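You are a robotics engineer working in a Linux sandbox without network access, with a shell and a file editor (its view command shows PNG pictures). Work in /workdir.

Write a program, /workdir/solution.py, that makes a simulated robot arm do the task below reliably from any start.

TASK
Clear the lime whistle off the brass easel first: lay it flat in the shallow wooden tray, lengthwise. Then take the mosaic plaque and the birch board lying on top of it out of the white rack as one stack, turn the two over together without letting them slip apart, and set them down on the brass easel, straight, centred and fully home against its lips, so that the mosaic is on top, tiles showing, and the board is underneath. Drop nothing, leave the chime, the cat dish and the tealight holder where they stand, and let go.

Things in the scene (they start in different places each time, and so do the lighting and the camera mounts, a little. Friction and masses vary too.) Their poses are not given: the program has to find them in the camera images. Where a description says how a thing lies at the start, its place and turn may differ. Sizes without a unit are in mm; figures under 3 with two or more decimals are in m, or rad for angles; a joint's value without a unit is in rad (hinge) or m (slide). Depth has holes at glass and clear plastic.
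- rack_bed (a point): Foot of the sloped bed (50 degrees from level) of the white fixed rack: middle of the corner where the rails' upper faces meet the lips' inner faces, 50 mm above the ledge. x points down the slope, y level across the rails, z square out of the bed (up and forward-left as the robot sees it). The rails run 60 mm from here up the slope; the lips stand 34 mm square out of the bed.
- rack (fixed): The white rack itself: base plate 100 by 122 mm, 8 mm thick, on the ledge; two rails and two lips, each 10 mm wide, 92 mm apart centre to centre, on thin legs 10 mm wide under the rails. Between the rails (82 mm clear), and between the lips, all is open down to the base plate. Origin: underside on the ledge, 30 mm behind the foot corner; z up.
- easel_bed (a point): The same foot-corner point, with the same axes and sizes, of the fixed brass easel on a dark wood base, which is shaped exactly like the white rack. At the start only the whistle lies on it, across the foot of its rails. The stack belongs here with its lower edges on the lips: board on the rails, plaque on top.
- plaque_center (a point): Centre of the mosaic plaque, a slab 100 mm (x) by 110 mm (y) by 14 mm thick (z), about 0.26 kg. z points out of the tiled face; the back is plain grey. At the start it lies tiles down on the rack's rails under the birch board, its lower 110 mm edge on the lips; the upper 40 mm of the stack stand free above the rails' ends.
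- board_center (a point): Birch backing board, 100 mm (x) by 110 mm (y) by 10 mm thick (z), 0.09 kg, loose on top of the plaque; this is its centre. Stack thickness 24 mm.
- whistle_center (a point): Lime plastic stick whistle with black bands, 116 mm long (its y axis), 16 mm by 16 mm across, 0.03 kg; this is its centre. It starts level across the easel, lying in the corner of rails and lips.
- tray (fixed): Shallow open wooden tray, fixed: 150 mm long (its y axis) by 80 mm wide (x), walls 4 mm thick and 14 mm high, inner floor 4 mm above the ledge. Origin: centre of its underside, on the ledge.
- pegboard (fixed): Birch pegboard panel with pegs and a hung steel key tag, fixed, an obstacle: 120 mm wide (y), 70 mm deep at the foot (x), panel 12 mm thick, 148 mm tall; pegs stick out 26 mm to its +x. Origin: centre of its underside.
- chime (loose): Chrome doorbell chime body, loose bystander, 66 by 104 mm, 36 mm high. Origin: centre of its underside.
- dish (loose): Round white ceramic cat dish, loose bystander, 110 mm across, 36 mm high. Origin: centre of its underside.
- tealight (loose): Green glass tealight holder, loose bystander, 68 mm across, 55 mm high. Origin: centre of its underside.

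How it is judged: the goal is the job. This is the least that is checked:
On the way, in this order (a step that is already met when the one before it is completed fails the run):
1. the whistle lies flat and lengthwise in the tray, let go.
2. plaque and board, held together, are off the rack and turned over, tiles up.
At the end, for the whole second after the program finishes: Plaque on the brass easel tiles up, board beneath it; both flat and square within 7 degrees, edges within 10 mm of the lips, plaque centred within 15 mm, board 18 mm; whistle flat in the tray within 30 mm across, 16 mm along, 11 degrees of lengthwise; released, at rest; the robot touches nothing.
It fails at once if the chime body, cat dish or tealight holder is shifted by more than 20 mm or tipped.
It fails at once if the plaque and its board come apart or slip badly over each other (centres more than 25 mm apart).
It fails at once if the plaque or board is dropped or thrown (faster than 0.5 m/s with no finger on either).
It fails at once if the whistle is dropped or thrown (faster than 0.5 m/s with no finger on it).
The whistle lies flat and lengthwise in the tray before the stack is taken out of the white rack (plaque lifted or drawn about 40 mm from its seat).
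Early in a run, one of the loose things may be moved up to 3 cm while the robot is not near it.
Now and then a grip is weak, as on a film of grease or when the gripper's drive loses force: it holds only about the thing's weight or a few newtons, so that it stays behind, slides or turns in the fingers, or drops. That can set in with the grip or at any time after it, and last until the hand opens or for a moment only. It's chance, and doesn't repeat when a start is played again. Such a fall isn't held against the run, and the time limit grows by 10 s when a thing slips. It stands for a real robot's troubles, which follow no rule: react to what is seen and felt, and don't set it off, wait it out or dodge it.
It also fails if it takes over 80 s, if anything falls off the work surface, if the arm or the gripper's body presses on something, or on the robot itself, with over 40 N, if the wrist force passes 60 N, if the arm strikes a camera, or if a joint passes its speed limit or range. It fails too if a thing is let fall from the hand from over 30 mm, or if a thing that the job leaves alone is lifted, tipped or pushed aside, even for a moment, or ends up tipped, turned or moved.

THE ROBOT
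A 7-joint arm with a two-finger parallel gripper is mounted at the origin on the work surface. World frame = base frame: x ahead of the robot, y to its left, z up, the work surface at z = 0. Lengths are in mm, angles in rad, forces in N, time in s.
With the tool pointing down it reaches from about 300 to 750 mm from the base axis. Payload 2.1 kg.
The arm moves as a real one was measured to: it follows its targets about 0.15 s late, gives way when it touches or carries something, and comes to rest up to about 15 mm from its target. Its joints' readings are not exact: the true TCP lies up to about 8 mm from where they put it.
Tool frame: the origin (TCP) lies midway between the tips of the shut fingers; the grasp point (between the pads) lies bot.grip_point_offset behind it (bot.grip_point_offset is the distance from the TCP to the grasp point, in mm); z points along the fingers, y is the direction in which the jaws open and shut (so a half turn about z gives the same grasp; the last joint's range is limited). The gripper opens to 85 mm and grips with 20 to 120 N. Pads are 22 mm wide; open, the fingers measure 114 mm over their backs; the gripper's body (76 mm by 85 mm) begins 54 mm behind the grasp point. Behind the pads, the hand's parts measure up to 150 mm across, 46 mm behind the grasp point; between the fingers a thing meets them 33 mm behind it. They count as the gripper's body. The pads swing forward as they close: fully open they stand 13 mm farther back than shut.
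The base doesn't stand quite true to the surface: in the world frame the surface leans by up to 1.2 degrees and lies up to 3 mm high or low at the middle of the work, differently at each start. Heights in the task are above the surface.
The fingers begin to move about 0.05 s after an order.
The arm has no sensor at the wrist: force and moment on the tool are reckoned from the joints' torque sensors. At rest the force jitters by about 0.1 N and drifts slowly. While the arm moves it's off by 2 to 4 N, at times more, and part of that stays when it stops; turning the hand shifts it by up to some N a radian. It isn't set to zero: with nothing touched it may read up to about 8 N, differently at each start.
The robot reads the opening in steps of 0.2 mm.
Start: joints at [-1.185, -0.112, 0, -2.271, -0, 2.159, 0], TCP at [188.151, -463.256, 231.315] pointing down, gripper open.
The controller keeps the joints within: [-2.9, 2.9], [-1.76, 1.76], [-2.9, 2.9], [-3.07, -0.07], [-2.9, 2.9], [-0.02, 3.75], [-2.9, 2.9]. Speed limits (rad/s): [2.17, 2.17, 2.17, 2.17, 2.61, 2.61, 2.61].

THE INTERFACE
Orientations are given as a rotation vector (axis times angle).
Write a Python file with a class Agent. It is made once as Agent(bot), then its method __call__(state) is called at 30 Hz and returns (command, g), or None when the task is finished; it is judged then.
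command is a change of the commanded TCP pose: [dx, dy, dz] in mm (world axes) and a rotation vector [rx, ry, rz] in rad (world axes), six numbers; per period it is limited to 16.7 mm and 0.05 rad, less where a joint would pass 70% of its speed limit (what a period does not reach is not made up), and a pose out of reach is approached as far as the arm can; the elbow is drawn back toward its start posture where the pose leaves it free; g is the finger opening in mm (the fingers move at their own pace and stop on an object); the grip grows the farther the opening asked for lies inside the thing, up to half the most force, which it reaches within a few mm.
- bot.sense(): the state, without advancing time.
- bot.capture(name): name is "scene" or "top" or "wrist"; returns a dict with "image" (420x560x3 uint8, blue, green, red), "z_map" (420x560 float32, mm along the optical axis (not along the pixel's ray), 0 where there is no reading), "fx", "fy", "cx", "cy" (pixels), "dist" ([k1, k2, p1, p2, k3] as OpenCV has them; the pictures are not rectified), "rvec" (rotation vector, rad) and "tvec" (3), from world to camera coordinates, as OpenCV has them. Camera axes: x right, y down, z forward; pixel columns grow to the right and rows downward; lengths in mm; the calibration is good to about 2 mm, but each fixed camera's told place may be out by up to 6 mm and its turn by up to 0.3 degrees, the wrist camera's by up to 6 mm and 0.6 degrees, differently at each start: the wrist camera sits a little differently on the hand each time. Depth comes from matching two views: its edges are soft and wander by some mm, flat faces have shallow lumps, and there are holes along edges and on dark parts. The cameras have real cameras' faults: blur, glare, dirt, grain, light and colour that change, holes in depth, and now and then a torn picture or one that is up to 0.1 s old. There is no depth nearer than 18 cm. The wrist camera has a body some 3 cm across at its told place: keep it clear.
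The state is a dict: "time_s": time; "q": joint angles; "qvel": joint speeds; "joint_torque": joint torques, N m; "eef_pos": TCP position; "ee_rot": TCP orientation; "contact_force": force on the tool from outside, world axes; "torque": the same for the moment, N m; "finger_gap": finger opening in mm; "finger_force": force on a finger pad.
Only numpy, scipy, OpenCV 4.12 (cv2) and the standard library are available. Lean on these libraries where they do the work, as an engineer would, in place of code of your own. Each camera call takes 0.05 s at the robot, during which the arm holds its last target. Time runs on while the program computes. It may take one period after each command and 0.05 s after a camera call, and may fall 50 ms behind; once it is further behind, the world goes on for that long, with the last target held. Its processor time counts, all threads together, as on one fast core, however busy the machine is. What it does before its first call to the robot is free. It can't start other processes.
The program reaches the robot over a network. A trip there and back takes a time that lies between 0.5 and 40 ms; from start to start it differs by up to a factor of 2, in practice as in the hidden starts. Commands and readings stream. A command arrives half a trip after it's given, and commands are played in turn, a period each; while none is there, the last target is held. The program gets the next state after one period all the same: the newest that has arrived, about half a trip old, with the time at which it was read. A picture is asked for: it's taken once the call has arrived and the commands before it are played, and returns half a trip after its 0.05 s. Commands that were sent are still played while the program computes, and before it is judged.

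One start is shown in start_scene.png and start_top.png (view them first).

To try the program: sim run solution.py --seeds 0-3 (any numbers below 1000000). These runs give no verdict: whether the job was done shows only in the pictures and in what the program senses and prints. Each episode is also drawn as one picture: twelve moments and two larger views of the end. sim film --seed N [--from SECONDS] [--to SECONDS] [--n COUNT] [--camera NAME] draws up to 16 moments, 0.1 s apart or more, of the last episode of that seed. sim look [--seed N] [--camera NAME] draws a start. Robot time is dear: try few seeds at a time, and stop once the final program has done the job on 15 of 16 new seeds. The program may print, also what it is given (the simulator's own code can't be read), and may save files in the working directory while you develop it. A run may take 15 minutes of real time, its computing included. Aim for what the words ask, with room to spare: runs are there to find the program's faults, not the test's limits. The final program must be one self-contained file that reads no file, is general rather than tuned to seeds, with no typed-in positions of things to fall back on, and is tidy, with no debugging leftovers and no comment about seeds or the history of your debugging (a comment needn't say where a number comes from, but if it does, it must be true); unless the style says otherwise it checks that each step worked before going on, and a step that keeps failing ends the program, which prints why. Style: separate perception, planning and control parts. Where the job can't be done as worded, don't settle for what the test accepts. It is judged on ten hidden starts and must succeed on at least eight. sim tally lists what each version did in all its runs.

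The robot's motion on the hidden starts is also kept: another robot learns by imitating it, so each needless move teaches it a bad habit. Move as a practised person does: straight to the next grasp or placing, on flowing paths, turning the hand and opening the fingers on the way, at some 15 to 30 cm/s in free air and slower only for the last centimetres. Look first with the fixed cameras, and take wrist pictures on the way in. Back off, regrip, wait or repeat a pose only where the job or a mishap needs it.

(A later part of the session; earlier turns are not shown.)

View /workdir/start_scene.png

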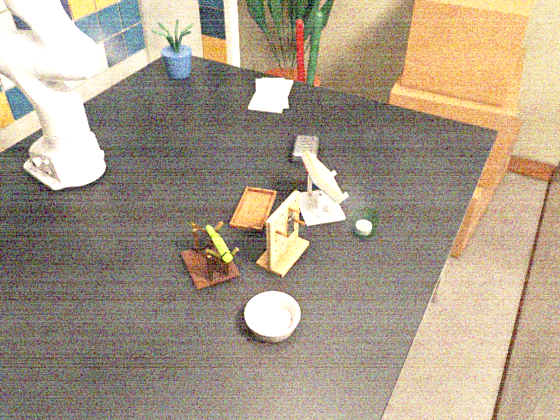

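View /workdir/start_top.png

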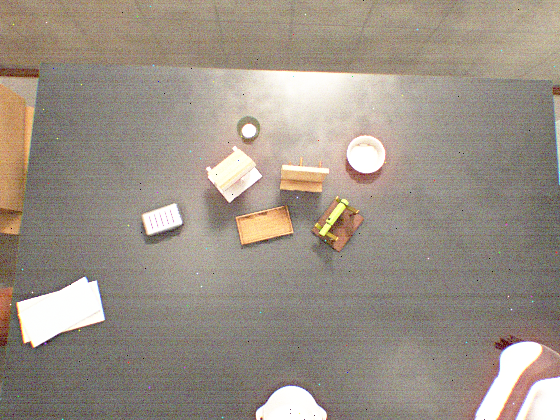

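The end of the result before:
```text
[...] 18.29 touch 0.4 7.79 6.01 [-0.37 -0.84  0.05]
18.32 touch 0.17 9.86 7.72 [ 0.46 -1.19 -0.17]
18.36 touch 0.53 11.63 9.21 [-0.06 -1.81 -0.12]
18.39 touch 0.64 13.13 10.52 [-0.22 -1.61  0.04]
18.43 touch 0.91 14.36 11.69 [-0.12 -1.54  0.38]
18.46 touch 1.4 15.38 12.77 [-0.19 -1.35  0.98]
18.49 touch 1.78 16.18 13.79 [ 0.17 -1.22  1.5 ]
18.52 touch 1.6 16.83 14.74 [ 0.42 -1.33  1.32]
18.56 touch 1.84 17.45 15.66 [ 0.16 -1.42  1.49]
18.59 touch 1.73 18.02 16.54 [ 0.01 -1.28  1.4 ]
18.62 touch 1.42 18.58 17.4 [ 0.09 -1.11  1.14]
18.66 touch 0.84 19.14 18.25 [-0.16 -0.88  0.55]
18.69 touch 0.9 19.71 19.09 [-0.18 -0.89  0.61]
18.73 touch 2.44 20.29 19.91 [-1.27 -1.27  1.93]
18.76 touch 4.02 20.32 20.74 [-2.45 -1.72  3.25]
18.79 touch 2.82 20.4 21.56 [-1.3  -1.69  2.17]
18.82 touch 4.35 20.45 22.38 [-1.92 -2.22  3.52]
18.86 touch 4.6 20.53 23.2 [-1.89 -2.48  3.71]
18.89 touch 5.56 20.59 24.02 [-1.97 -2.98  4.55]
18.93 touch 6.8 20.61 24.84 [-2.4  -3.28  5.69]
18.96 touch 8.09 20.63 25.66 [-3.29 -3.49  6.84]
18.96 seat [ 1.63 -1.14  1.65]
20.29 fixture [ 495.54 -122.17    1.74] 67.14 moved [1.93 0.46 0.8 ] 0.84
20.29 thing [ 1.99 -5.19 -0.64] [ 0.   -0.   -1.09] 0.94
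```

View /workdir/pics/film_10_0.png

```bash
cd /workdir; cat > show.py <<'E'
from lib import *
import sys
f=sys.argv[1] if len(sys.argv)>1 else sorted(glob.glob('data/r*.pkl'))[-1]
d=pickle.load(open(f,'rb'));t=[]
for i,pose,tool in d['views'][1:]:
    im=d['pics'][i][1]['image'].copy();cv2.putText(im,'%d %.2f'%(i,d['pics'][i][2]['time_s']),(5,25),0,.8,(0,0,255),2);t.append(im[:,50:510])
sheet(t,5)
E
cat > trace.py <<'E'
from lib import *
import sys
f=sys.argv[3] if len(sys.argv)>3 else sorted(glob.glob('data/r*.pkl'))[-1]
d=pickle.load(open(f,'rb'));k=int(sys.argv[4]) if len(sys.argv)>4 else 2
for st,p,o,g in d['log'][::k]:
    if float(sys.argv[1])<=st['time_s']<=float(sys.argv[2]):
        e=pose_of(frame(st['eef_pos'],st['ee_rot']),p[5])-p
        print('%.2f'%st['time_s'],p[:3].round(0),e[:3].round(1),np.degrees(e[3:]).round(1),'off',o[:3].round(1),'F',st['contact_force'].round(1),st['torque'].round(2),g,round(st['finger_gap'],1),round(st['finger_force']),st['q'][4:].round(2))
E
python3 show.py; python3 trace.py 3.4 14.5
```

View /workdir/pics/a.png

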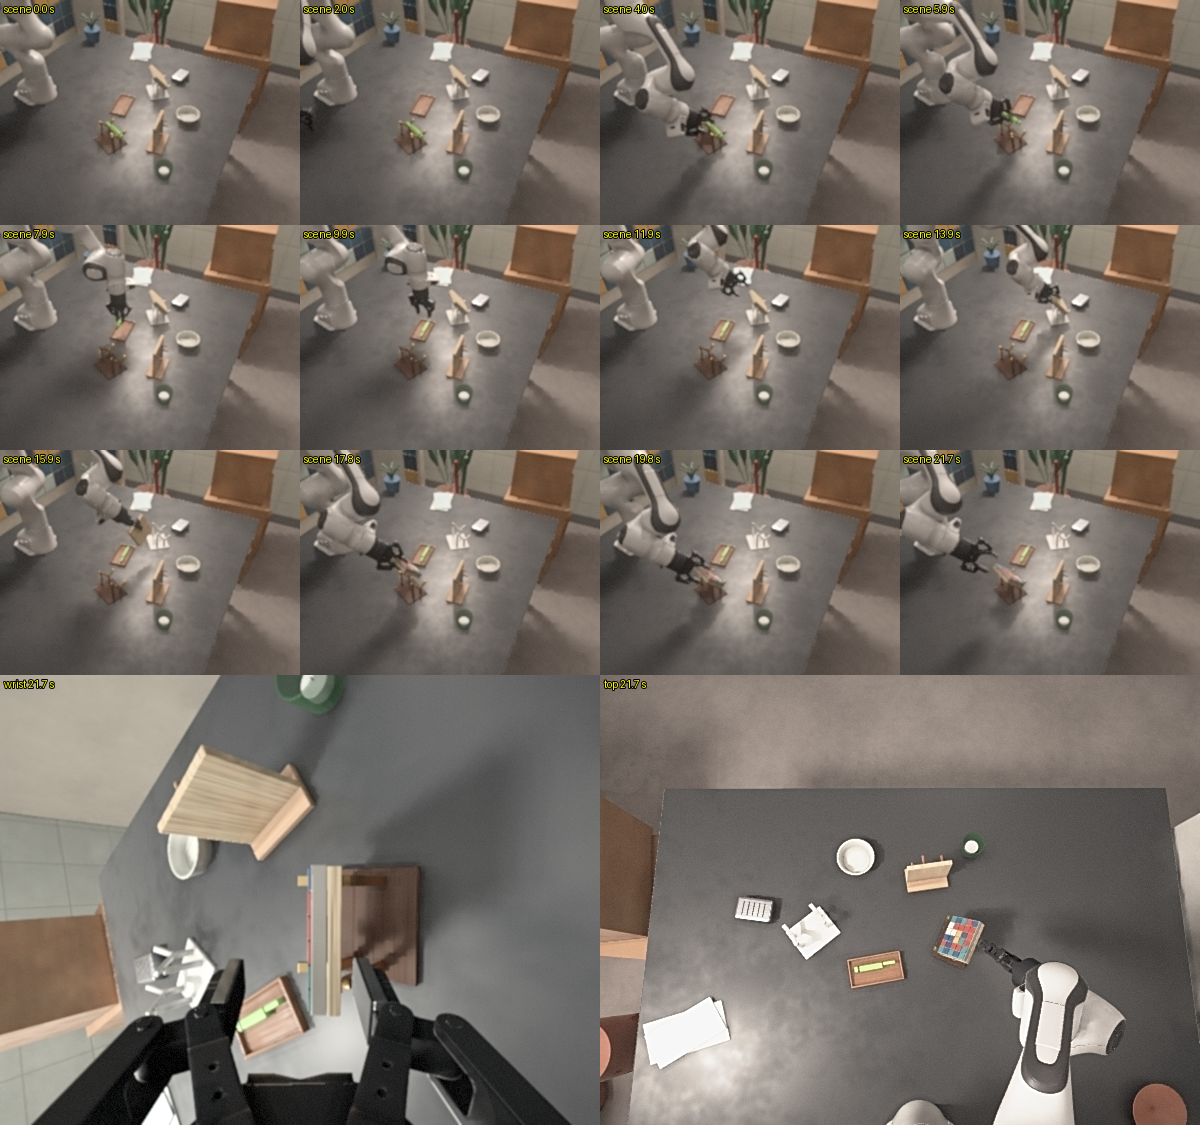

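```text
3.40 [ 483. -137.  114.] [-8.  -8.2  5.2] [-0.3  0.4 -1.1] off [ 7.1 -4.3 -0.8] F [-2.2  2.2 -1.9] [-1.09  0.84  0.46] 44.0 44.0 0 [ 0.81  2.19 -0.73]
3.47 [ 486. -132.  110.] [-8.6 -9.8  5.7] [-0.2  0.5 -0.7] off [ 6.8 -4.7 -0.3] F [-3.1  2.7 -1.8] [-1.01  0.9   0.59] 44.0 44.0 0 [ 0.82  2.2  -0.75]
3.53 [ 489. -128.  106.] [ -9.7 -13.1   8.4] [-0.1  0.5 -0.5] off [ 6.7 -4.6  0.2] F [-3.5  1.8 -1.5] [-1.12  0.98  0.61] 44.0 44.0 0 [ 0.82  2.2  -0.76]
3.60 [ 492. -124.  101.] [ -9.7 -15.6  12.3] [ 0.2  0.2 -0.2] off [ 7.  -3.7  0.1] F [-3.7  0.4 -1.9] [-1.32  1.01  0.51] 44.0 44.0 0 [ 0.83  2.2  -0.77]
3.67 [ 494. -120.   96.] [ -9.  -16.6  15.9] [ 0.4 -0.1  0. ] off [ 7.3 -2.8 -0.5] F [-3.4  0.2 -1.8] [-1.33  0.98  0.46] 44.0 44.0 0 [ 0.84  2.21 -0.78]
3.73 [ 496. -116.   90.] [ -7.6 -16.4  18.6] [ 0.4 -0.2  0.3] off [ 7.4 -2.1 -1.2] F [-2.6  0.6 -2.3] [-1.37  0.96  0.39] 44.0 44.0 0 [ 0.85  2.22 -0.79]
3.80 [ 498. -112.   85.] [ -6.  -15.3  19.8] [ 0.4 -0.2  0.4] off [ 7.3 -1.8 -1.9] F [-2.6 -0.  -1.1] [-1.28  0.87  0.35] 44.0 44.0 0 [ 0.87  2.24 -0.79]
3.87 [ 500. -107.   79.] [ -4.6 -13.8  19.8] [ 0.4 -0.2  0.5] off [ 7.  -1.8 -2.5] F [-2.7  0.4 -1.3] [-1.26  0.89  0.4 ] 44.0 44.0 0 [ 0.88  2.26 -0.79]
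3.93 [ 502. -103.   74.] [ -3.7 -12.4  18.8] [ 0.3 -0.   0.5] off [ 6.5 -2.  -2.9] F [-3.   1.6 -1.4] [-1.13  0.9   0.5 ] 44.0 44.0 0 [ 0.89  2.27 -0.8 ]
4.00 [503. -99.  69.] [ -3.3 -11.4  16.9] [0.3 0.  0.5] off [ 6.1 -2.2 -2.9] F [-2.8  1.9 -1.1] [-1.07  0.85  0.47] 44.0 44.0 0 [ 0.9   2.29 -0.8 ]
4.07 [505. -96.  65.] [ -3.1 -10.5  14.5] [0.3 0.1 0.4] off [ 5.7 -2.4 -2.8] F [-2.4  2.1 -1.2] [-1.11  0.85  0.46] 44.0 44.0 0 [ 0.91  2.31 -0.81]
4.13 [506. -93.  61.] [-3.  -9.4 11.4] [0.2 0.1 0.3] off [ 5.5 -2.5 -2.4] F [-1.4  0.4 -1.4] [-1.23  0.77  0.25] 44.0 44.0 0 [ 0.92  2.33 -0.81]
4.20 [507. -92.  59.] [-2.7 -7.8  8.1] [0.2 0.1 0.2] off [ 5.4 -2.5 -2. ] F [-2.1  1.6 -1.5] [-1.14  0.83  0.38] 44.0 44.0 0 [ 0.93  2.34 -0.82]
4.27 [507. -91.  58.] [-2.1 -5.9  4.9] [0.2 0.1 0.1] off [ 5.4 -2.5 -1.5] F [-1.2  0.7 -2.1] [-1.29  0.77  0.2 ] 44.0 44.0 0 [ 0.94  2.35 -0.83]
4.33 [507. -90.  57.] [-1.4 -3.9  2.1] [0.2 0.  0.1] off [ 5.4 -2.4 -1. ] F [-2.2  1.1 -2.8] [-1.34  0.93  0.35] 44.0 44.0 0 [ 0.94  2.36 -0.83]
4.40 [507. -90.  57.] [-0.7 -2.4  0.3] [0.1 0.  0. ] off [ 5.3 -2.4 -0.6] F [-2.7  0.8 -3. ] [-1.42  0.99  0.38] 44.0 44.0 0 [ 0.95  2.37 -0.83]
4.47 [507. -90.  57.] [-0.1 -1.6 -0.4] [ 0.1 -0.   0. ] off [ 5.3 -2.3 -0.4] F [-2.3  0.7 -2.8] [-1.37  0.92  0.33] 7.0 44.0 0 [ 0.95  2.37 -0.83]
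4.53 [507. -90.  57.] [ 0.3 -1.3 -0.5] [ 0.  -0.1 -0. ] off [ 5.3 -2.3 -0.4] F [-2.4  0.6 -2.3] [-1.34  0.9   0.34] 7.0 44.0 0 [ 0.95  2.37 -0.83]
4.60 [507. -90.  57.] [ 0.4 -1.4 -0.4] [ 0.  -0.1 -0. ] off [ 5.3 -2.3 -0.4] F [-2.4  0.6 -2.3] [-1.35  0.94  0.35] 7.0 35.6 0 [ 0.95  2.37 -0.83]
4.67 [507. -90.  57.] [ 0.5 -1.5 -0.4] [ 0.  -0.1 -0.1] off [ 5.3 -2.3 -0.4] F [-2.6  0.4 -2.3] [-1.34  0.95  0.38] 7.0 25.8 0 [ 0.95  2.37 -0.83]
4.73 [507. -90.  57.] [ 1.9 -0.   1.5] [ 0.3 -0.4 -0.1] off [ 5.3 -2.3 -0.4] F [-2.   6.7  4.8] [1.22 0.29 0.77] 7.0 15.7 5 [ 0.96  2.37 -0.83]
4.80 [507. -90.  57.] [ 3.  -0.4  2.4] [ 0.1 -0.5 -0.1] off [ 5.3 -2.3 -0.4] F [-1.9  0.9 -2.7] [-1.41  0.92  0.33] 7.0 14.3 63 [ 0.96  2.37 -0.83]
4.87 [507. -90.  57.] [ 3.  -0.4  2.1] [ 0.  -0.5 -0.1] off [ 5.3 -2.3 -0.4] F [-2.4  1.3 -2.7] [-1.28  0.95  0.36] 7.0 14.3 63 [ 0.96  2.37 -0.83]
4.93 [507. -90.  58.] [ 3.1 -0.3  1.6] [ 0.  -0.5 -0.1] off [ 4.5 -2.2 -1. ] F [-2.2  1.5 -2.8] [-1.26  0.96  0.36] 7.0 14.3 63 [ 0.96  2.37 -0.83]
5.00 [507. -91.  60.] [ 3.2  0.1 -0.4] [ 0.  -0.5 -0.1] off [ 3.9 -2.1 -1.4] F [-2.5  1.4 -2.7] [-1.27  1.    0.39] 7.0 14.3 63 [ 0.96  2.37 -0.83]
5.07 [507. -91.  64.] [ 3.7  0.9 -4.5] [ 0.  -0.5 -0.1] off [ 3.4 -2.  -1.7] F [-2.5  1.3 -2.7] [-1.25  0.97  0.37] 7.0 14.3 63 [ 0.96  2.37 -0.83]
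5.13 [506. -93.  70.] [  4.3   2.3 -10.9] [ 0.  -0.5 -0.1] off [ 2.9 -2.  -1.8] F [-2.5  1.3 -2.6] [-1.24  0.98  0.38] 7.0 14.3 63 [ 0.96  2.37 -0.83]
5.20 [505. -94.  78.] [  5.1   3.8 -18.7] [ 0.  -0.5 -0.1] off [ 2.3 -2.1 -1.4] F [-2.3  1.9 -2.7] [-1.09  0.92  0.35] 7.0 14.3 63 [ 0.96  2.37 -0.83]
5.27 [505. -96.  87.] [  6.1   4.9 -26.4] [-0.  -0.6 -0.1] off [ 1.7 -2.2 -0.2] F [-2.3  1.9 -3.5] [-1.22  1.01  0.4 ] 7.0 14.3 63 [ 0.96  2.37 -0.83]
5.33 [504. -98.  95.] [  8.    3.8 -32.1] [-0.3 -0.9 -0.3] off [ 0.7 -2.1  1.6] F [-2.6  2.6 -5.4] [-1.45  1.18  0.53] 7.0 14.3 63 [ 0.96  2.37 -0.83]
5.40 [503. -98. 102.] [ 10.7   0.1 -34.5] [-0.6 -1.4 -0.7] off [-0.8 -1.4  3.7] F [-2.   1.8 -4.9] [-1.47  1.06  0.36] 7.0 14.3 63 [ 0.96  2.37 -0.83]
5.47 [501. -98. 108.] [ 13.1  -4.4 -32. ] [-0.6 -1.8 -1.5] off [-2.6 -0.1  5.5] F [-2.3  1.6 -4. ] [-1.4   1.06  0.41] 7.0 14.3 63 [ 0.95  2.36 -0.83]
5.53 [500. -95. 112.] [ 15.1  -9.3 -24.6] [-0.  -2.2 -2.9] off [-4.6  1.2  6.6] F [-1.7  0.4 -4.4] [-1.57  1.04  0.28] 7.0 14.3 63 [ 0.94  2.34 -0.82]
5.67 [498. -91. 113.] [ 14.1 -13.   -3.7] [ 0.8 -2.1 -3.9] off [-8.4  3.8  5.6] F [-0.2  0.1 -2. ] [-1.43  0.79  0.11] 7.0 14.3 63 [ 0.91  2.3  -0.8 ]
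5.73 [495. -84. 112.] [ 12.9 -16.3   3.6] [ 1.6 -2.2 -6.4] off [-9.5  4.4  4.2] F [-0.5  0.1 -0.9] [-1.3   0.73  0.12] 7.0 14.3 63 [ 0.9   2.29 -0.8 ]
5.80 [493. -77. 111.] [ 10.6 -19.9   7.2] [ 2.6 -2.2 -9.6] off [-9.9  4.9  2.9] F [-1.8  0.  -2.4] [-1.46  0.88  0.24] 7.0 14.3 63 [ 0.89  2.29 -0.8 ]
5.87 [490. -69. 110.] [  7.6 -21.3   8.1] [  3.7  -1.8 -12.6] off [-9.6  5.   2. ] F [-1.2 -0.4 -1.7] [-1.37  0.76  0.14] 7.0 14.3 63 [ 0.88  2.29 -0.81]
5.93 [487. -61. 108.] [  4.9 -19.7   7.9] [  5.   -1.2 -14.5] off [-8.8  4.3  1.4] F [-2.2 -0.5 -2.8] [-1.49  0.9   0.25] 7.0 14.3 63 [ 0.88  2.29 -0.83]
6.00 [484. -53. 106.] [  3.9 -17.5   6.8] [  6.   -0.7 -15.6] off [-7.8  2.9  1.1] F [-2.   0.6 -3. ] [-1.4   0.87  0.33] 7.0 14.3 63 [ 0.87  2.3  -0.87]
6.07 [481. -44. 105.] [  4.4 -16.    5.1] [  6.3  -0.5 -15.9] off [-7.   1.2  1.2] F [-2.1  0.4 -3.1] [-1.43  0.82  0.3 ] 7.0 14.3 63 [ 0.86  2.32 -0.92]
6.13 [478. -36. 103.] [  5.7 -15.1   3.5] [  6.2  -0.4 -15.9] off [-6.6 -0.5  1.5] F [-2.9 -1.  -3.8] [-1.6   0.89  0.34] 7.0 14.3 63 [ 0.86  2.36 -0.97]
6.20 [475. -28. 102.] [  7.  -15.1   2.5] [  5.9  -0.5 -15.7] off [-6.4 -2.2  2. ] F [-1.6 -0.7 -3.3] [-1.51  0.7   0.19] 7.0 14.3 63 [ 0.84  2.39 -1.02]
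6.27 [473. -19. 100.] [  7.9 -15.9   2.3] [  5.5  -0.6 -15.4] off [-6.4 -3.6  2.5] F [-2.8 -0.7 -4.5] [-1.57  0.86  0.34] 7.0 14.3 63 [ 0.83  2.43 -1.07]
6.33 [470. -11.  99.] [  8.2 -17.2   2.6] [  5.1  -0.8 -15.1] off [-6.3 -4.8  2.8] F [-2.2 -0.4 -3.8] [-1.43  0.73  0.28] 7.0 14.3 63 [ 0.82  2.46 -1.12]
6.40 [467.  -3.  97.] [  7.9 -18.9   3.3] [  4.7  -1.  -14.8] off [-6.2 -5.7  3. ] F [-2.8 -1.7 -3.6] [-1.51  0.76  0.27] 7.0 14.3 63 [ 0.8   2.49 -1.16]
6.47 [464.   5.  96.] [  7.3 -20.5   4. ] [  4.4  -1.1 -14.5] off [-6.  -6.2  3. ] F [-3.6 -1.5 -3.6] [-1.46  0.85  0.37] 7.0 14.3 63 [ 0.78  2.52 -1.2 ]
6.53 [461.  14.  94.] [  6.6 -21.9   4.6] [  4.2  -1.2 -14.3] off [-5.5 -6.6  3. ] F [-3.1 -2.7 -4.2] [-1.63  0.76  0.28] 7.0 14.3 63 [ 0.75  2.55 -1.24]
6.60 [458.  22.  93.] [  5.9 -22.9   5. ] [  4.   -1.2 -14.1] off [-5.  -6.8  2.9] F [-3.1 -2.9 -3.6] [-1.55  0.74  0.28] 7.0 14.3 63 [ 0.72  2.57 -1.28]
6.67 [455.  30.  91.] [  5.5 -23.6   5.1] [  3.8  -1.3 -14. ] off [-4.4 -7.   2.8] F [-3.1 -1.9 -4.1] [-1.36  0.71  0.31] 7.0 14.3 63 [ 0.69  2.59 -1.3 ]
6.73 [452.  39.  89.] [  5.2 -23.9   5.1] [  3.7  -1.3 -13.9] off [-3.8 -7.1  2.7] F [-3.  -3.3 -4.6] [-1.6   0.65  0.29] 7.0 14.3 63 [ 0.66  2.61 -1.33]
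6.80 [449.  47.  88.] [  5.2 -24.1   5. ] [  3.6  -1.3 -13.8] off [-3.2 -7.2  2.6] F [-4.3 -2.9 -4.6] [-1.5   0.81  0.4 ] 7.0 14.3 63 [ 0.62  2.63 -1.35]
6.87 [446.  55.  86.] [  5.3 -24.3   4.8] [  3.5  -1.3 -13.7] off [-2.6 -7.3  2.6] F [-3.9 -2.3 -4.5] [-1.32  0.71  0.35] 7.0 14.3 63 [ 0.57  2.64 -1.36]
7.00 [443.  63.  85.] [  2.8 -16.4   2.9] [ 2.1 -0.6 -9.2] off [-1.6 -7.3  2.7] F [-3.4 -3.6 -5.1] [-1.56  0.56  0.37] 7.0 14.3 63 [ 0.48  2.67 -1.39]
7.07 [441.  70.  83.] [  3.3 -16.2   3.1] [  2.6  -0.6 -10.6] off [-1.1 -7.8  2.9] F [-3.6 -2.6 -4.6] [-1.26  0.57  0.35] 7.0 14.3 63 [ 0.44  2.68 -1.39]
7.13 [439.  76.  82.] [  4.  -17.7   3.7] [  3.4  -0.5 -12.6] off [-0.6 -7.9  2.9] F [-2.9 -4.  -3.7] [-1.31  0.43  0.26] 7.0 14.3 63 [ 0.41  2.68 -1.4 ]
7.20 [437.  81.  80.] [  4.5 -20.    4.4] [  4.   -0.2 -13.9] off [-0.3 -7.3  2.9] F [-1.8 -4.3 -4.5] [-1.34  0.23  0.19] 7.0 14.3 63 [ 0.36  2.68 -1.41]
7.27 [434.  88.  79.] [  5.1 -22.4   4.9] [  4.   -0.2 -14.3] off [-0.1 -6.3  2.8] F [-1.7 -5.2 -4. ] [-1.38  0.17  0.21] 7.0 14.3 63 [ 0.31  2.69 -1.42]
7.33 [432.  95.  77.] [  5.5 -24.    5.3] [  3.6  -0.5 -13.8] off [ 0.2 -5.4  2.6] F [-2.2 -6.6 -4.6] [-1.59  0.26  0.3 ] 7.0 14.3 63 [ 0.24  2.69 -1.43]
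7.40 [429. 101.  76.] [  5.  -23.4   5.6] [  3.   -0.8 -12.5] off [ 0.5 -4.8  2.3] F [-1.3 -6.5 -4. ] [-1.49  0.1   0.27] 7.0 14.3 63 [ 0.18  2.7  -1.43]
7.47 [428. 106.  74.] [  3.8 -20.5   6.7] [  2.3  -1.1 -10.6] off [ 1.  -4.4  2. ] F [-0.6 -6.1 -4.8] [-1.38 -0.08  0.25] 7.0 14.3 63 [ 0.12  2.7  -1.43]
7.53 [427. 109.  71.] [  2.7 -15.9   9. ] [ 1.5 -1.4 -8.3] off [ 1.8 -4.5  0.9] F [-0.4 -4.8 -3.6] [-1.12 -0.06  0.24] 7.0 14.3 63 [ 0.06  2.7  -1.43]
7.66 [426. 112.  68.] [-0.8 -7.1 10.3] [ 0.1 -1.6 -3.2] off [ 2.4 -4.8  0.3] F [-0.8 -4.4 -3.9] [-1.01 -0.05  0.28] 7.0 14.3 63 [-0.01  2.7  -1.43]
7.72 [426. 115.  63.] [-2.4 -7.3 12.6] [-0.3 -1.6 -1.7] off [ 3.1 -5.  -0.2] F [-0.7 -4.6 -4.1] [-0.95 -0.13  0.24] 7.0 14.3 63 [-0.03  2.7  -1.44]
7.79 [426. 117.  59.] [-3.9 -9.9 15.1] [-0.9 -1.5 -0.2] off [ 3.9 -4.6 -0.8] F [-0.4 -4.5 -3.5] [-0.89 -0.12  0.22] 7.0 14.3 63 [-0.05  2.7  -1.45]
7.86 [426. 119.  53.] [ -4.8 -11.9  17.8] [-1.3 -1.2  1. ] off [ 4.7 -3.6 -1.4] F [-0.2 -5.8 -2.3] [-1.07 -0.13  0.25] 7.0 14.3 63 [-0.06  2.7  -1.46]
7.92 [426. 120.  46.] [ -5.3 -11.7  20.7] [-1.3 -0.8  1.4] off [ 5.6 -2.3 -2.1] F [-0.4 -6.  -3.2] [-1.11 -0.17  0.25] 7.0 14.3 63 [-0.07  2.7  -1.46]
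7.99 [426. 120.  39.] [-5.1 -9.7 23. ] [-1.1 -0.3  1.7] off [ 6.4 -1.1 -2.8] F [-1.1 -6.4 -2.5] [-1.15 -0.    0.28] 7.0 14.3 63 [-0.07  2.7  -1.46]
8.06 [426. 120.  33.] [-4.3 -7.2 23.8] [-0.8  0.   1.9] off [ 7.1 -0.1 -3.6] F [-0.2 -5.3 -2.4] [-1.01 -0.16  0.25] 7.0 14.3 63 [-0.08  2.71 -1.46]
8.12 [426. 120.  27.] [-3.4 -5.1 22.4] [-0.5  0.2  2.2] off [ 7.5  0.5 -4.2] F [-0.8 -4.9 -2.3] [-0.96 -0.06  0.24] 7.0 14.3 63 [-0.08  2.72 -1.46]
8.19 [426. 120.  23.] [-2.7 -4.  18.7] [-0.2  0.4  2.4] off [ 7.9  1.  -4.6] F [-0.8 -5.8 -2.7] [-1.13 -0.07  0.29] 7.0 14.3 63 [-0.1   2.74 -1.46]
8.26 [426. 120.  20.] [-2.1 -3.3 13.2] [-0.   0.5  2.3] off [ 8.2  1.5 -4.4] F [-1.2 -5.9 -2.8] [-1.13  0.03  0.29] 7.0 14.3 63 [-0.11  2.76 -1.45]
8.32 [426. 120.  18.] [-1.5 -2.6  7.5] [0.1 0.6 2.1] off [ 8.2  1.5 -4.4] F [-1.5 -6.7 -2.3] [-1.22  0.1   0.32] 7.0 14.3 63 [-0.12  2.78 -1.43]
8.39 [426. 120.  16.] [-0.8 -1.8  3. ] [0.2 0.6 1.7] off [ 8.2  1.5 -4.4] F [-1.9 -5.9 -3.4] [-1.11  0.1   0.29] 7.0 14.3 63 [-0.13  2.8  -1.42]
8.46 [426. 120.  15.] [-0.  -0.9  0.3] [0.3 0.6 1.4] off [ 8.2  1.5 -4.4] F [-1.2 -5.7 -3.3] [-1.12 -0.02  0.28] 7.0 14.3 63 [-0.14  2.81 -1.41]
8.53 [426. 120.  14.] [ 0.6 -0.2 -1.3] [0.3 0.5 1.1] off [ 8.2  1.5 -4.4] F [-12.1 -10.4  35. ] [-2.34  2.76  0.32] 30.0 14.3 69 [-0.14  2.81 -1.4 ]
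8.59 [427. 120.  13.] [1.6 0.2 0.2] [-0.  -0.1  0.1] off [ 8.2  1.5 -4.4] F [-1.1 -5.4 -3.1] [-1.07 -0.04  0.27] 30.0 14.3 63 [-0.14  2.81 -1.4 ]
8.66 [427. 120.  12.] [ 1.6  0.1 -0. ] [-0.1 -0.2 -0.1] off [ 8.2  1.5 -4.4] F [-1.7 -5.7 -2.9] [-1.1   0.03  0.29] 30.0 22.6 0 [-0.14  2.82 -1.4 ]
8.72 [427. 120.  12.] [ 1.2  0.  -1.1] [-0.2 -0.1 -0. ] off [ 8.   1.5 -4.1] F [-1.5 -5.5 -2.9] [-1.09  0.02  0.27] 30.0 29.7 0 [-0.14  2.82 -1.4 ]
8.79 [427. 120.  14.] [ 1.3  0.1 -3.1] [-0.2 -0.  -0.1] off [ 7.7  1.5 -3.5] F [-1.2 -5.4 -3. ] [-1.06 -0.03  0.27] 30.0 30.1 0 [-0.14  2.82 -1.4 ]
8.86 [427. 120.  17.] [ 1.7 -0.1 -6.8] [-0.2  0.  -0.1] off [ 7.3  1.5 -3. ] F [-1.1 -5.3 -2.9] [-1.03 -0.04  0.27] 30.0 30.1 0 [-0.14  2.82 -1.4 ]
8.93 [427. 120.  22.] [  2.   -0.1 -12.2] [-0.2  0.  -0.1] off [ 7.   1.5 -2.4] F [-4.2 -5.8  2.7] [-1.1   0.69  0.26] 30.0 30.1 3 [-0.14  2.82 -1.4 ]
8.99 [427. 120.  29.] [  2.1  -0.  -19.2] [-0.2  0.  -0.1] off [ 6.6  1.5 -1.5] F [-1.9 -5.5 -2.8] [-1.08  0.06  0.27] 30.0 30.1 0 [-0.14  2.82 -1.4 ]
9.06 [427. 120.  37.] [  3.2   0.5 -26.5] [-0.1 -0.1 -0.2] off [ 6.1  1.4 -0.1] F [-2.7 -5.7 -4.3] [-1.15  0.19  0.3 ] 30.0 30.1 0 [-0.14  2.82 -1.4 ]
9.12 [427. 120.  45.] [  5.8   1.4 -32.1] [ 0.1 -0.4 -0.2] off [5.  1.1 1.8] F [-2.2 -5.5 -4.8] [-1.14  0.09  0.29] 30.0 30.1 0 [-0.13  2.82 -1.41]
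9.19 [427. 120.  54.] [  9.3   2.1 -35.1] [ 0.4 -1.  -0.2] off [3.2 0.7 3.9] F [-1.5 -6.4 -4.5] [-1.24 -0.03  0.3 ] 30.0 30.1 0 [-0.11  2.81 -1.42]
9.26 [427. 120.  62.] [ 12.    1.8 -35.9] [ 0.4 -1.3  0.1] off [0.9 0.3 5.9] F [-1.5 -5.6 -4.2] [-1.12  0.02  0.25] 30.0 30.1 0 [-0.09  2.8  -1.44]
9.39 [427. 121.  70.] [ 13.    0.1 -22.9] [ 0.  -1.2  0.8] off [-3.9 -0.1  8.1] F [-1.2 -5.3 -5.3] [-1.1  -0.11  0.23] 56.0 30.1 0 [-0.05  2.74 -1.47]
9.46 [428. 122.  77.] [ 11.8  -1.2 -19. ] [-0.5 -0.9  2.3] off [-5.8 -0.2  7.7] F [-0.5 -6.  -3.2] [-1.21 -0.15  0.28] 56.0 33.5 0 [-0.03  2.71 -1.48]
9.53 [429. 125.  83.] [  8.5  -3.2 -15.9] [-1.2 -0.4  4.3] off [-7.2 -0.4  6.7] F [-0.  -5.9 -4.4] [-1.18 -0.26  0.28] 56.0 43.2 0 [-0.02  2.68 -1.48]
9.59 [430. 128.  87.] [  4.1  -5.5 -12.6] [-1.9  0.3  6.7] off [-8.  -0.5  5.9] F [-1.3 -5.6 -3.8] [-1.15 -0.03  0.27] 56.0 53.1 0 [ 0.    2.66 -1.48]
9.66 [431. 131.  90.] [ 0.3 -7.8 -9.2] [-2.6  0.8  9.6] off [-8.2 -0.6  5.2] F [-1.5 -6.8 -3.9] [-1.34 -0.01  0.33] 56.0 56.0 0 [ 0.02  2.64 -1.48]
9.72 [433. 136.  92.] [ -2.6 -10.1  -6.6] [-3.   1.2 12.5] off [-8.1 -0.6  4.6] F [-0.9 -6.6 -4.3] [-1.38 -0.15  0.34] 56.0 56.0 0 [ 0.05  2.63 -1.48]
9.79 [434. 140.  95.] [ -4.9 -12.4  -5.6] [-3.4  1.6 14.7] off [-7.8 -0.5  3.9] F [-1.6 -6.2 -4.1] [-1.35 -0.04  0.32] 56.0 56.0 0 [ 0.09  2.63 -1.47]
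9.86 [436. 145.  98.] [ -7.3 -14.4  -5.9] [-3.6  2.  16. ] off [-7.2 -0.1  3.5] F [-1.8 -5.8 -3.6] [-1.3   0.02  0.29] 56.0 56.0 0 [ 0.12  2.63 -1.44]
9.93 [437. 149. 101.] [ -9.5 -15.4  -6.9] [-3.8  2.6 16.5] off [-6.2  0.3  3.2] F [-1.6 -6.6 -2.9] [-1.46  0.13  0.33] 56.0 56.0 0 [ 0.16  2.63 -1.39]
9.99 [439. 154. 104.] [-11.2 -15.4  -7.9] [-3.9  3.1 16.6] off [-5.   0.7  3.2] F [-3.  -6.6 -4.5] [-1.59  0.3   0.39] 56.0 56.0 0 [ 0.19  2.63 -1.34]
10.06 [441. 158. 107.] [-12.  -14.8  -8.7] [-3.9  3.4 16.4] off [-3.7  0.8  3.3] F [-2.2 -4.6 -4.1] [-1.31  0.23  0.29] 56.0 56.0 0 [ 0.23  2.64 -1.29]
10.12 [442. 163. 110.] [-11.4 -13.9  -9. ] [-3.8  3.4 16. ] off [-2.6  0.8  3.4] F [-1.9 -3.7 -4.1] [-1.22  0.19  0.23] 56.0 56.0 0 [ 0.28  2.65 -1.24]
10.19 [444. 167. 113.] [-10.  -13.   -9.1] [-3.6  3.2 15.6] off [-1.8  0.7  3.5] F [-3.1 -4.9 -4.4] [-1.53  0.43  0.35] 56.0 56.0 0 [ 0.32  2.66 -1.18]
10.26 [445. 172. 116.] [ -8.5 -12.4  -9.1] [-3.5  3.  15.2] off [-1.3  0.4  3.6] F [-3.5 -5.1 -4.5] [-1.6   0.49  0.35] 56.0 56.0 0 [ 0.37  2.67 -1.13]
10.32 [447. 176. 118.] [ -7.2 -12.1  -9.1] [-3.4  2.7 14.8] off [-1.   0.1  3.6] F [-3.4 -3.8 -3.7] [-1.4   0.57  0.32] 56.0 56.0 0 [ 0.42  2.69 -1.08]
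10.39 [449. 181. 121.] [ -6.3 -12.2  -9.2] [-3.4  2.4 14.5] off [-0.9 -0.1  3.7] F [-3.9 -3.  -5.5] [-1.43  0.69  0.35] 56.0 56.0 0 [ 0.47  2.7  -1.04]
10.46 [450. 185. 124.] [ -5.7 -12.4  -9.3] [-3.4  2.2 14.2] off [-0.7 -0.4  4. ] F [-3.3 -2.7 -5.4] [-1.44  0.64  0.3 ] 56.0 56.0 0 [ 0.51  2.71 -0.99]
10.59 [451. 189. 128.] [-3.3 -8.4 -6.9] [-2.3  1.4  9.5] off [-0.7 -0.6  4. ] F [-3.2 -2.5 -4.1] [-1.39  0.73  0.28] 56.0 56.0 0 [ 0.61  2.73 -0.91]
10.66 [451. 193. 132.] [-2.6 -9.5 -9. ] [-2.9  1.5 10.4] off [-0.7 -0.8  3.9] F [-2.8 -3.3 -4.5] [-1.57  0.71  0.28] 56.0 56.0 0 [ 0.64  2.73 -0.88]
10.72 [451. 196. 136.] [ -1.1 -10.2 -11.6] [-3.3  1.5 10.4] off [-0.6 -0.9  3.9] F [-3.8 -2.4 -3.7] [-1.37  0.85  0.35] 56.0 56.0 0 [ 0.67  2.74 -0.84]
10.79 [451. 200. 140.] [ -0.4 -10.8 -13.3] [-3.6  1.5 10.5] off [-0.6 -0.8  4.2] F [-4.  -2.3 -4.4] [-1.46  0.91  0.36] 56.0 56.0 0 [ 0.72  2.74 -0.81]
10.86 [452. 204. 144.] [ -0.8 -11.7 -13.5] [-3.7  1.6 11.3] off [-0.7 -0.7  4.6] F [-3.9 -1.2 -4.4] [-1.33  0.95  0.4 ] 56.0 56.0 0 [ 0.76  2.74 -0.79]
10.93 [454. 209. 147.] [ -1.4 -12.7 -12.3] [-3.7  1.5 12.2] off [-0.9 -0.6  5. ] F [-4.  -1.5 -5.8] [-1.56  1.01  0.4 ] 56.0 56.0 0 [ 0.81  2.74 -0.76]
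10.99 [455. 213. 149.] [ -2.  -13.6 -10.6] [-3.7  1.4 13. ] off [-1.3 -0.5  5.1] F [-2.9 -1.1 -5.4] [-1.54  0.86  0.28] 56.0 56.0 0 [ 0.85  2.74 -0.73]
11.06 [457. 218. 152.] [ -2.7 -14.1  -8.9] [-3.7  1.3 13.5] off [-1.6 -0.3  5. ] F [-3.3 -1.6 -3.9] [-1.45  0.95  0.36] 56.0 56.0 0 [ 0.9   2.74 -0.7 ]
11.12 [459. 222. 155.] [ -3.9 -14.4  -7.9] [-3.7  1.2 13.8] off [-1.7 -0.2  4.7] F [-3.7 -1.3 -4.3] [-1.52  1.03  0.39] 56.0 56.0 0 [ 0.95  2.74 -0.66]
11.19 [460. 227. 158.] [ -5.5 -14.6  -7.7] [-3.7  1.3 13.9] off [-1.5  0.   4.5] F [-3.5 -0.5 -4.4] [-1.48  1.04  0.38] 56.0 56.0 0 [ 0.99  2.74 -0.62]
11.26 [462. 231. 161.] [ -7.3 -15.1  -8.2] [-3.8  1.3 14. ] off [-0.9  0.3  4.4] F [-4.1 -0.9 -3.8] [-1.45  1.1   0.44] 56.0 56.0 0 [ 1.04  2.74 -0.58]
11.32 [463. 236. 164.] [ -8.8 -15.8  -9.1] [-4.   1.4 14. ] off [-0.1  0.7  4.6] F [-4.  -0.8 -4.8] [-1.58  1.15  0.4 ] 56.0 56.0 0 [ 1.08  2.74 -0.53]
11.39 [465. 241. 167.] [ -9.3 -16.4  -9.5] [-4.1  1.4 14. ] off [0.8 1.2 4.8] F [-3.   0.4 -3.7] [-1.33  1.03  0.38] 56.0 56.0 0 [ 1.13  2.74 -0.49]
11.46 [467. 245. 170.] [ -8.9 -16.9  -9.2] [-4.2  1.3 13.9] off [1.5 1.8 4.9] F [-2.2 -0.2 -3.9] [-1.45  1.    0.29] 56.0 56.0 0 [ 1.17  2.74 -0.45]
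11.59 [468. 249. 172.] [ -5.4 -13.   -4.4] [-3.2  0.3  9. ] off [2.2 3.2 4.4] F [-2.2  1.2 -2.3] [-1.14  0.96  0.33] 56.0 56.0 0 [ 1.26  2.74 -0.36]
11.66 [470. 253. 175.] [ -5.4 -13.8  -3.9] [-3.3  0.3  9.8] off [2.2 3.7 3.9] F [-2.3  1.1 -2.3] [-1.21  0.98  0.38] 56.0 56.0 0 [ 1.29  2.74 -0.32]
11.72 [472. 257. 177.] [ -6.2 -14.5  -3.7] [-3.1  0.6 10.4] off [2.3 4.3 3.4] F [-1.2  0.5 -2.5] [-1.3   0.88  0.19] 56.0 56.0 0 [ 1.32  2.74 -0.29]
11.79 [474. 260. 178.] [ -7.1 -13.9  -2.6] [-2.7  0.7  9.7] off [2.5 5.  3. ] F [-1.2  0.7 -3. ] [-1.3   0.92  0.23] 56.0 56.0 0 [ 1.35  2.73 -0.26]
11.86 [476. 263. 177.] [ -7.4 -12.8  -0.3] [-2.2  0.6  8. ] off [2.8 5.5 2.7] F [-1.5  0.7 -2.7] [-1.36  0.97  0.23] 56.0 56.0 0 [ 1.38  2.73 -0.22]
11.93 [478. 265. 175.] [ -7.8 -11.3   3.2] [-1.8  0.4  5.7] off [3.2 5.9 2.3] F [-0.7  1.  -1.6] [-1.16  0.8   0.16] 56.0 56.0 0 [ 1.41  2.72 -0.18]
11.99 [481. 268. 172.] [-8.6 -9.9  7.4] [-1.3  0.2  3.4] off [3.5 6.1 1.9] F [-1.1  0.7 -1.9] [-1.29  0.9   0.18] 56.0 56.0 0 [ 1.44  2.72 -0.15]
12.06 [484. 270. 167.] [-10.   -9.   11.7] [-0.8  0.   1.5] off [3.8 6.2 1.5] F [-1.3  1.1 -1.7] [-1.22  0.91  0.24] 56.0 56.0 0 [ 1.46  2.72 -0.14]
12.12 [487. 273. 162.] [-11.4  -8.9  15.1] [-0.4 -0.   0. ] off [4.3 6.3 0.9] F [-1.   0.9 -0.7] [-1.11  0.78  0.2 ] 56.0 56.0 0 [ 1.48  2.72 -0.13]
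12.19 [491. 276. 156.] [-12.8  -9.2  17.5] [-0.1 -0.1 -1. ] off [4.8 6.4 0.4] F [-1.1  0.9 -1.3] [-1.18  0.82  0.22] 56.0 56.0 0 [ 1.5   2.72 -0.13]
12.26 [495. 279. 151.] [-13.8  -9.4  18.7] [ 0.1  0.1 -1.9] off [ 5.4  6.5 -0.2] F [-2.2  1.7 -0.4] [-1.02  0.86  0.43] 56.0 56.0 0 [ 1.51  2.72 -0.13]
12.32 [498. 282. 146.] [-14.5  -9.   19.1] [ 0.2  0.3 -2.5] off [ 6.1  6.6 -0.7] F [-2.   2.3 -0.1] [-0.93  0.8   0.43] 56.0 56.0 0 [ 1.53  2.72 -0.13]
12.39 [502. 285. 140.] [-14.7  -8.2  18.9] [ 0.4  0.5 -2.7] off [ 6.8  6.4 -1.1] F [-2.   1.1 -0.2] [-1.06  0.81  0.33] 56.0 56.0 0 [ 1.54  2.72 -0.15]
12.46 [505. 288. 135.] [-14.6  -7.4  18.3] [ 0.5  0.7 -2.5] off [ 7.4  6.1 -1.3] F [-1.3  1.4 -0.9] [-1.11  0.77  0.26] 56.0 56.0 0 [ 1.56  2.72 -0.17]
12.53 [509. 291. 129.] [-14.   -6.8  17.5] [ 0.7  0.8 -2.2] off [ 7.9  5.7 -1.5] F [-0.7  1.4 -0.7] [-1.08  0.69  0.2 ] 56.0 56.0 0 [ 1.58  2.72 -0.19]
12.59 [512. 294. 124.] [-13.   -6.1  16.3] [ 0.9  0.8 -1.8] off [ 8.3  5.2 -1.5] F [-0.8  2.  -0.6] [-1.02  0.68  0.27] 56.0 56.0 0 [ 1.6   2.72 -0.22]
12.66 [515. 296. 120.] [-11.5  -5.2  14.7] [ 1.   0.9 -1.3] off [ 8.5  4.8 -1.4] F [-0.5  1.3 -0.6] [-1.14  0.7   0.21] 56.0 56.0 0 [ 1.61  2.72 -0.25]
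12.72 [517. 298. 117.] [-9.6 -3.9 12.4] [ 1.1  0.9 -1. ] off [ 8.7  4.2 -1.3] F [-0.9  1.6 -0.7] [-1.09  0.71  0.25] 56.0 56.0 0 [ 1.63  2.72 -0.27]
12.79 [519. 299. 114.] [-7.3 -2.   9.6] [ 1.3  0.9 -0.6] off [ 8.7  3.6 -1.2] F [-0.1  2.1 -1.2] [-1.11  0.68  0.21] 56.0 56.0 0 [ 1.65  2.72 -0.29]
12.86 [519. 300. 113.] [-4.7 -0.1  6.4] [ 1.4  0.8 -0.3] off [ 8.6  2.9 -1. ] F [-0.7  1.  -0.6] [-1.1   0.65  0.18] 56.0 56.0 0 [ 1.66  2.72 -0.31]
12.93 [520. 300. 113.] [-2.1  1.4  3.1] [ 1.3  0.8 -0.1] off [ 8.4  2.3 -0.7] F [-0.7  0.8 -0.9] [-1.17  0.69  0.15] 56.0 56.0 0 [ 1.67  2.72 -0.32]
12.99 [520. 300. 113.] [0.1 2.3 0.4] [ 1.1  0.6 -0. ] off [ 8.   1.6 -0.3] F [-0.7  0.7 -0.8] [-1.17  0.71  0.17] 56.0 56.0 0 [ 1.67  2.73 -0.33]
13.06 [520. 300. 113.] [ 1.7  2.7 -1.3] [0.9 0.5 0. ] off [7.5 1.1 0.2] F [-0.2  1.1 -0.8] [-1.1   0.63  0.14] 56.0 56.0 0 [ 1.68  2.73 -0.34]
13.12 [520. 300. 113.] [ 2.6  2.6 -1.8] [0.6 0.3 0. ] off [7.  0.7 0.6] F [-0.7  1.4 -0.5] [-1.06  0.67  0.22] 56.0 56.0 0 [ 1.68  2.74 -0.34]
13.19 [520. 300. 113.] [ 3.   2.3 -1.8] [0.4 0.2 0. ] off [6.5 0.3 0.9] F [-0.8  1.6 -0.3] [-1.02  0.7   0.24] 56.0 56.0 0 [ 1.68  2.74 -0.34]
13.26 [520. 300. 113.] [ 3.1  2.  -2. ] [0.2 0.1 0. ] off [ 5.9 -0.   1.2] F [-1.1  1.2 -0.7] [-1.1   0.77  0.25] 56.0 56.0 0 [ 1.68  2.75 -0.34]
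13.32 [520. 300. 113.] [ 3.2  1.7 -2.1] [ 0.1  0.  -0. ] off [ 5.4 -0.3  1.6] F [-1.6  1.  -0.6] [-1.09  0.78  0.28] 56.0 56.0 0 [ 1.68  2.75 -0.34]
13.39 [520. 300. 113.] [ 3.3  1.5 -2.2] [ 0. -0. -0.] off [ 4.8 -0.5  2. ] F [-1.4  1.2 -0.5] [-1.07  0.8   0.3 ] 56.0 56.0 0 [ 1.68  2.75 -0.34]
13.46 [520. 300. 113.] [ 3.4  1.3 -2.2] [-0. -0. -0.] off [ 4.3 -0.7  2.3] F [-2.   1.6 -0.7] [-1.05  0.84  0.37] 56.0 56.0 0 [ 1.68  2.75 -0.34]
13.53 [520. 300. 113.] [ 3.4  1.1 -2.3] [-0.1 -0.1 -0. ] off [ 3.7 -0.8  2.7] F [-1.9  1.6 -0.4] [-1.01  0.84  0.4 ] 56.0 56.0 0 [ 1.68  2.75 -0.34]
13.59 [520. 300. 113.] [ 3.5  1.  -2.3] [-0.1 -0.1 -0. ] off [ 3.1 -1.   3.1] F [-1.9  1.6 -0.6] [-1.03  0.83  0.37] 56.0 56.0 0 [ 1.68  2.75 -0.34]
13.66 [520. 300. 113.] [ 3.5  0.9 -2.3] [-0.1 -0.1 -0. ] off [ 2.5 -1.1  3.5] F [-1.7  1.4 -0.7] [-1.06  0.84  0.36] 15.0 56.0 0 [ 1.68  2.75 -0.34]
13.72 [520. 300. 113.] [ 3.5  1.  -2.2] [-0.1 -0.1 -0. ] off [ 2.5 -1.1  3.5] F [-1.9  1.4 -0.8] [-1.08  0.83  0.34] 15.0 56.0 0 [ 1.68  2.75 -0.34]
13.79 [520. 300. 113.] [ 3.6  1.  -2. ] [-0.1 -0.1 -0. ] off [ 2.5 -1.1  3.5] F [-1.7  1.6 -1. ] [-1.08  0.83  0.33] 15.0 47.7 0 [ 1.68  2.75 -0.34]
13.86 [520. 300. 113.] [ 3.7  1.1 -1.6] [-0.1 -0.1  0. ] off [ 2.5 -1.1  3.5] F [-1.7  1.5 -0.8] [-1.06  0.81  0.34] 15.0 37.8 0 [ 1.68  2.75 -0.34]
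13.93 [520. 300. 113.] [ 3.8  1.2 -1.3] [-0.1 -0.2  0. ] off [ 2.5 -1.1  3.5] F [-5.4  0.  -0.2] [-1.55  1.7   0.8 ] 15.0 27.8 3 [ 1.68  2.75 -0.34]
13.99 [520. 300. 113.] [ 3.2  0.3 -1.7] [-0.2 -0.2 -0. ] off [ 2.5 -1.1  3.5] F [-1.9  2.3 -3.2] [-1.46  1.12  0.46] 15.0 23.4 59 [ 1.69  2.75 -0.34]
14.06 [520. 300. 113.] [ 3.   0.2 -2. ] [-0.2 -0.2 -0.1] off [ 1.8 -1.2  4. ] F [-0.1  3.  -2.9] [-1.14  0.7   0.16] 15.0 23.4 59 [ 1.69  2.76 -0.34]
14.19 [520. 300. 113.] [ 3.1  0.3 -2.5] [-0.2 -0.2 -0.1] off [ 1.2 -1.2  4.4] F [-0.2  2.8 -2.5] [-1.02  0.67  0.18] 15.0 23.4 59 [ 1.69  2.76 -0.34]
14.26 [519. 299. 115.] [ 3.6  0.6 -4.4] [-0.3 -0.2 -0.1] off [ 0.7 -1.3  4.8] F [-0.4  2.9 -2.3] [-0.98  0.67  0.19] 15.0 23.4 59 [ 1.69  2.76 -0.34]
14.32 [518. 299. 119.] [ 4.7  1.4 -8.2] [-0.3 -0.2 -0.1] off [ 0.2 -1.3  5.1] F [-0.2  3.  -2.9] [-1.08  0.74  0.2 ] 15.0 23.4 59 [ 1.69  2.76 -0.34]
14.39 [517. 298. 125.] [  6.3   2.6 -14. ] [-0.3 -0.2 -0.1] off [-0.4 -1.4  5.7] F [-0.7  2.8 -4. ] [-1.37  0.92  0.25] 15.0 23.4 59 [ 1.69  2.76 -0.34]
14.46 [515. 296. 132.] [  8.1   3.9 -20.8] [-0.3 -0.2 -0.1] off [-1.  -1.6  6.6] F [-0.9  2.3 -5.1] [-1.61  1.12  0.32] 15.0 23.4 59 [ 1.69  2.76 -0.34]
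```

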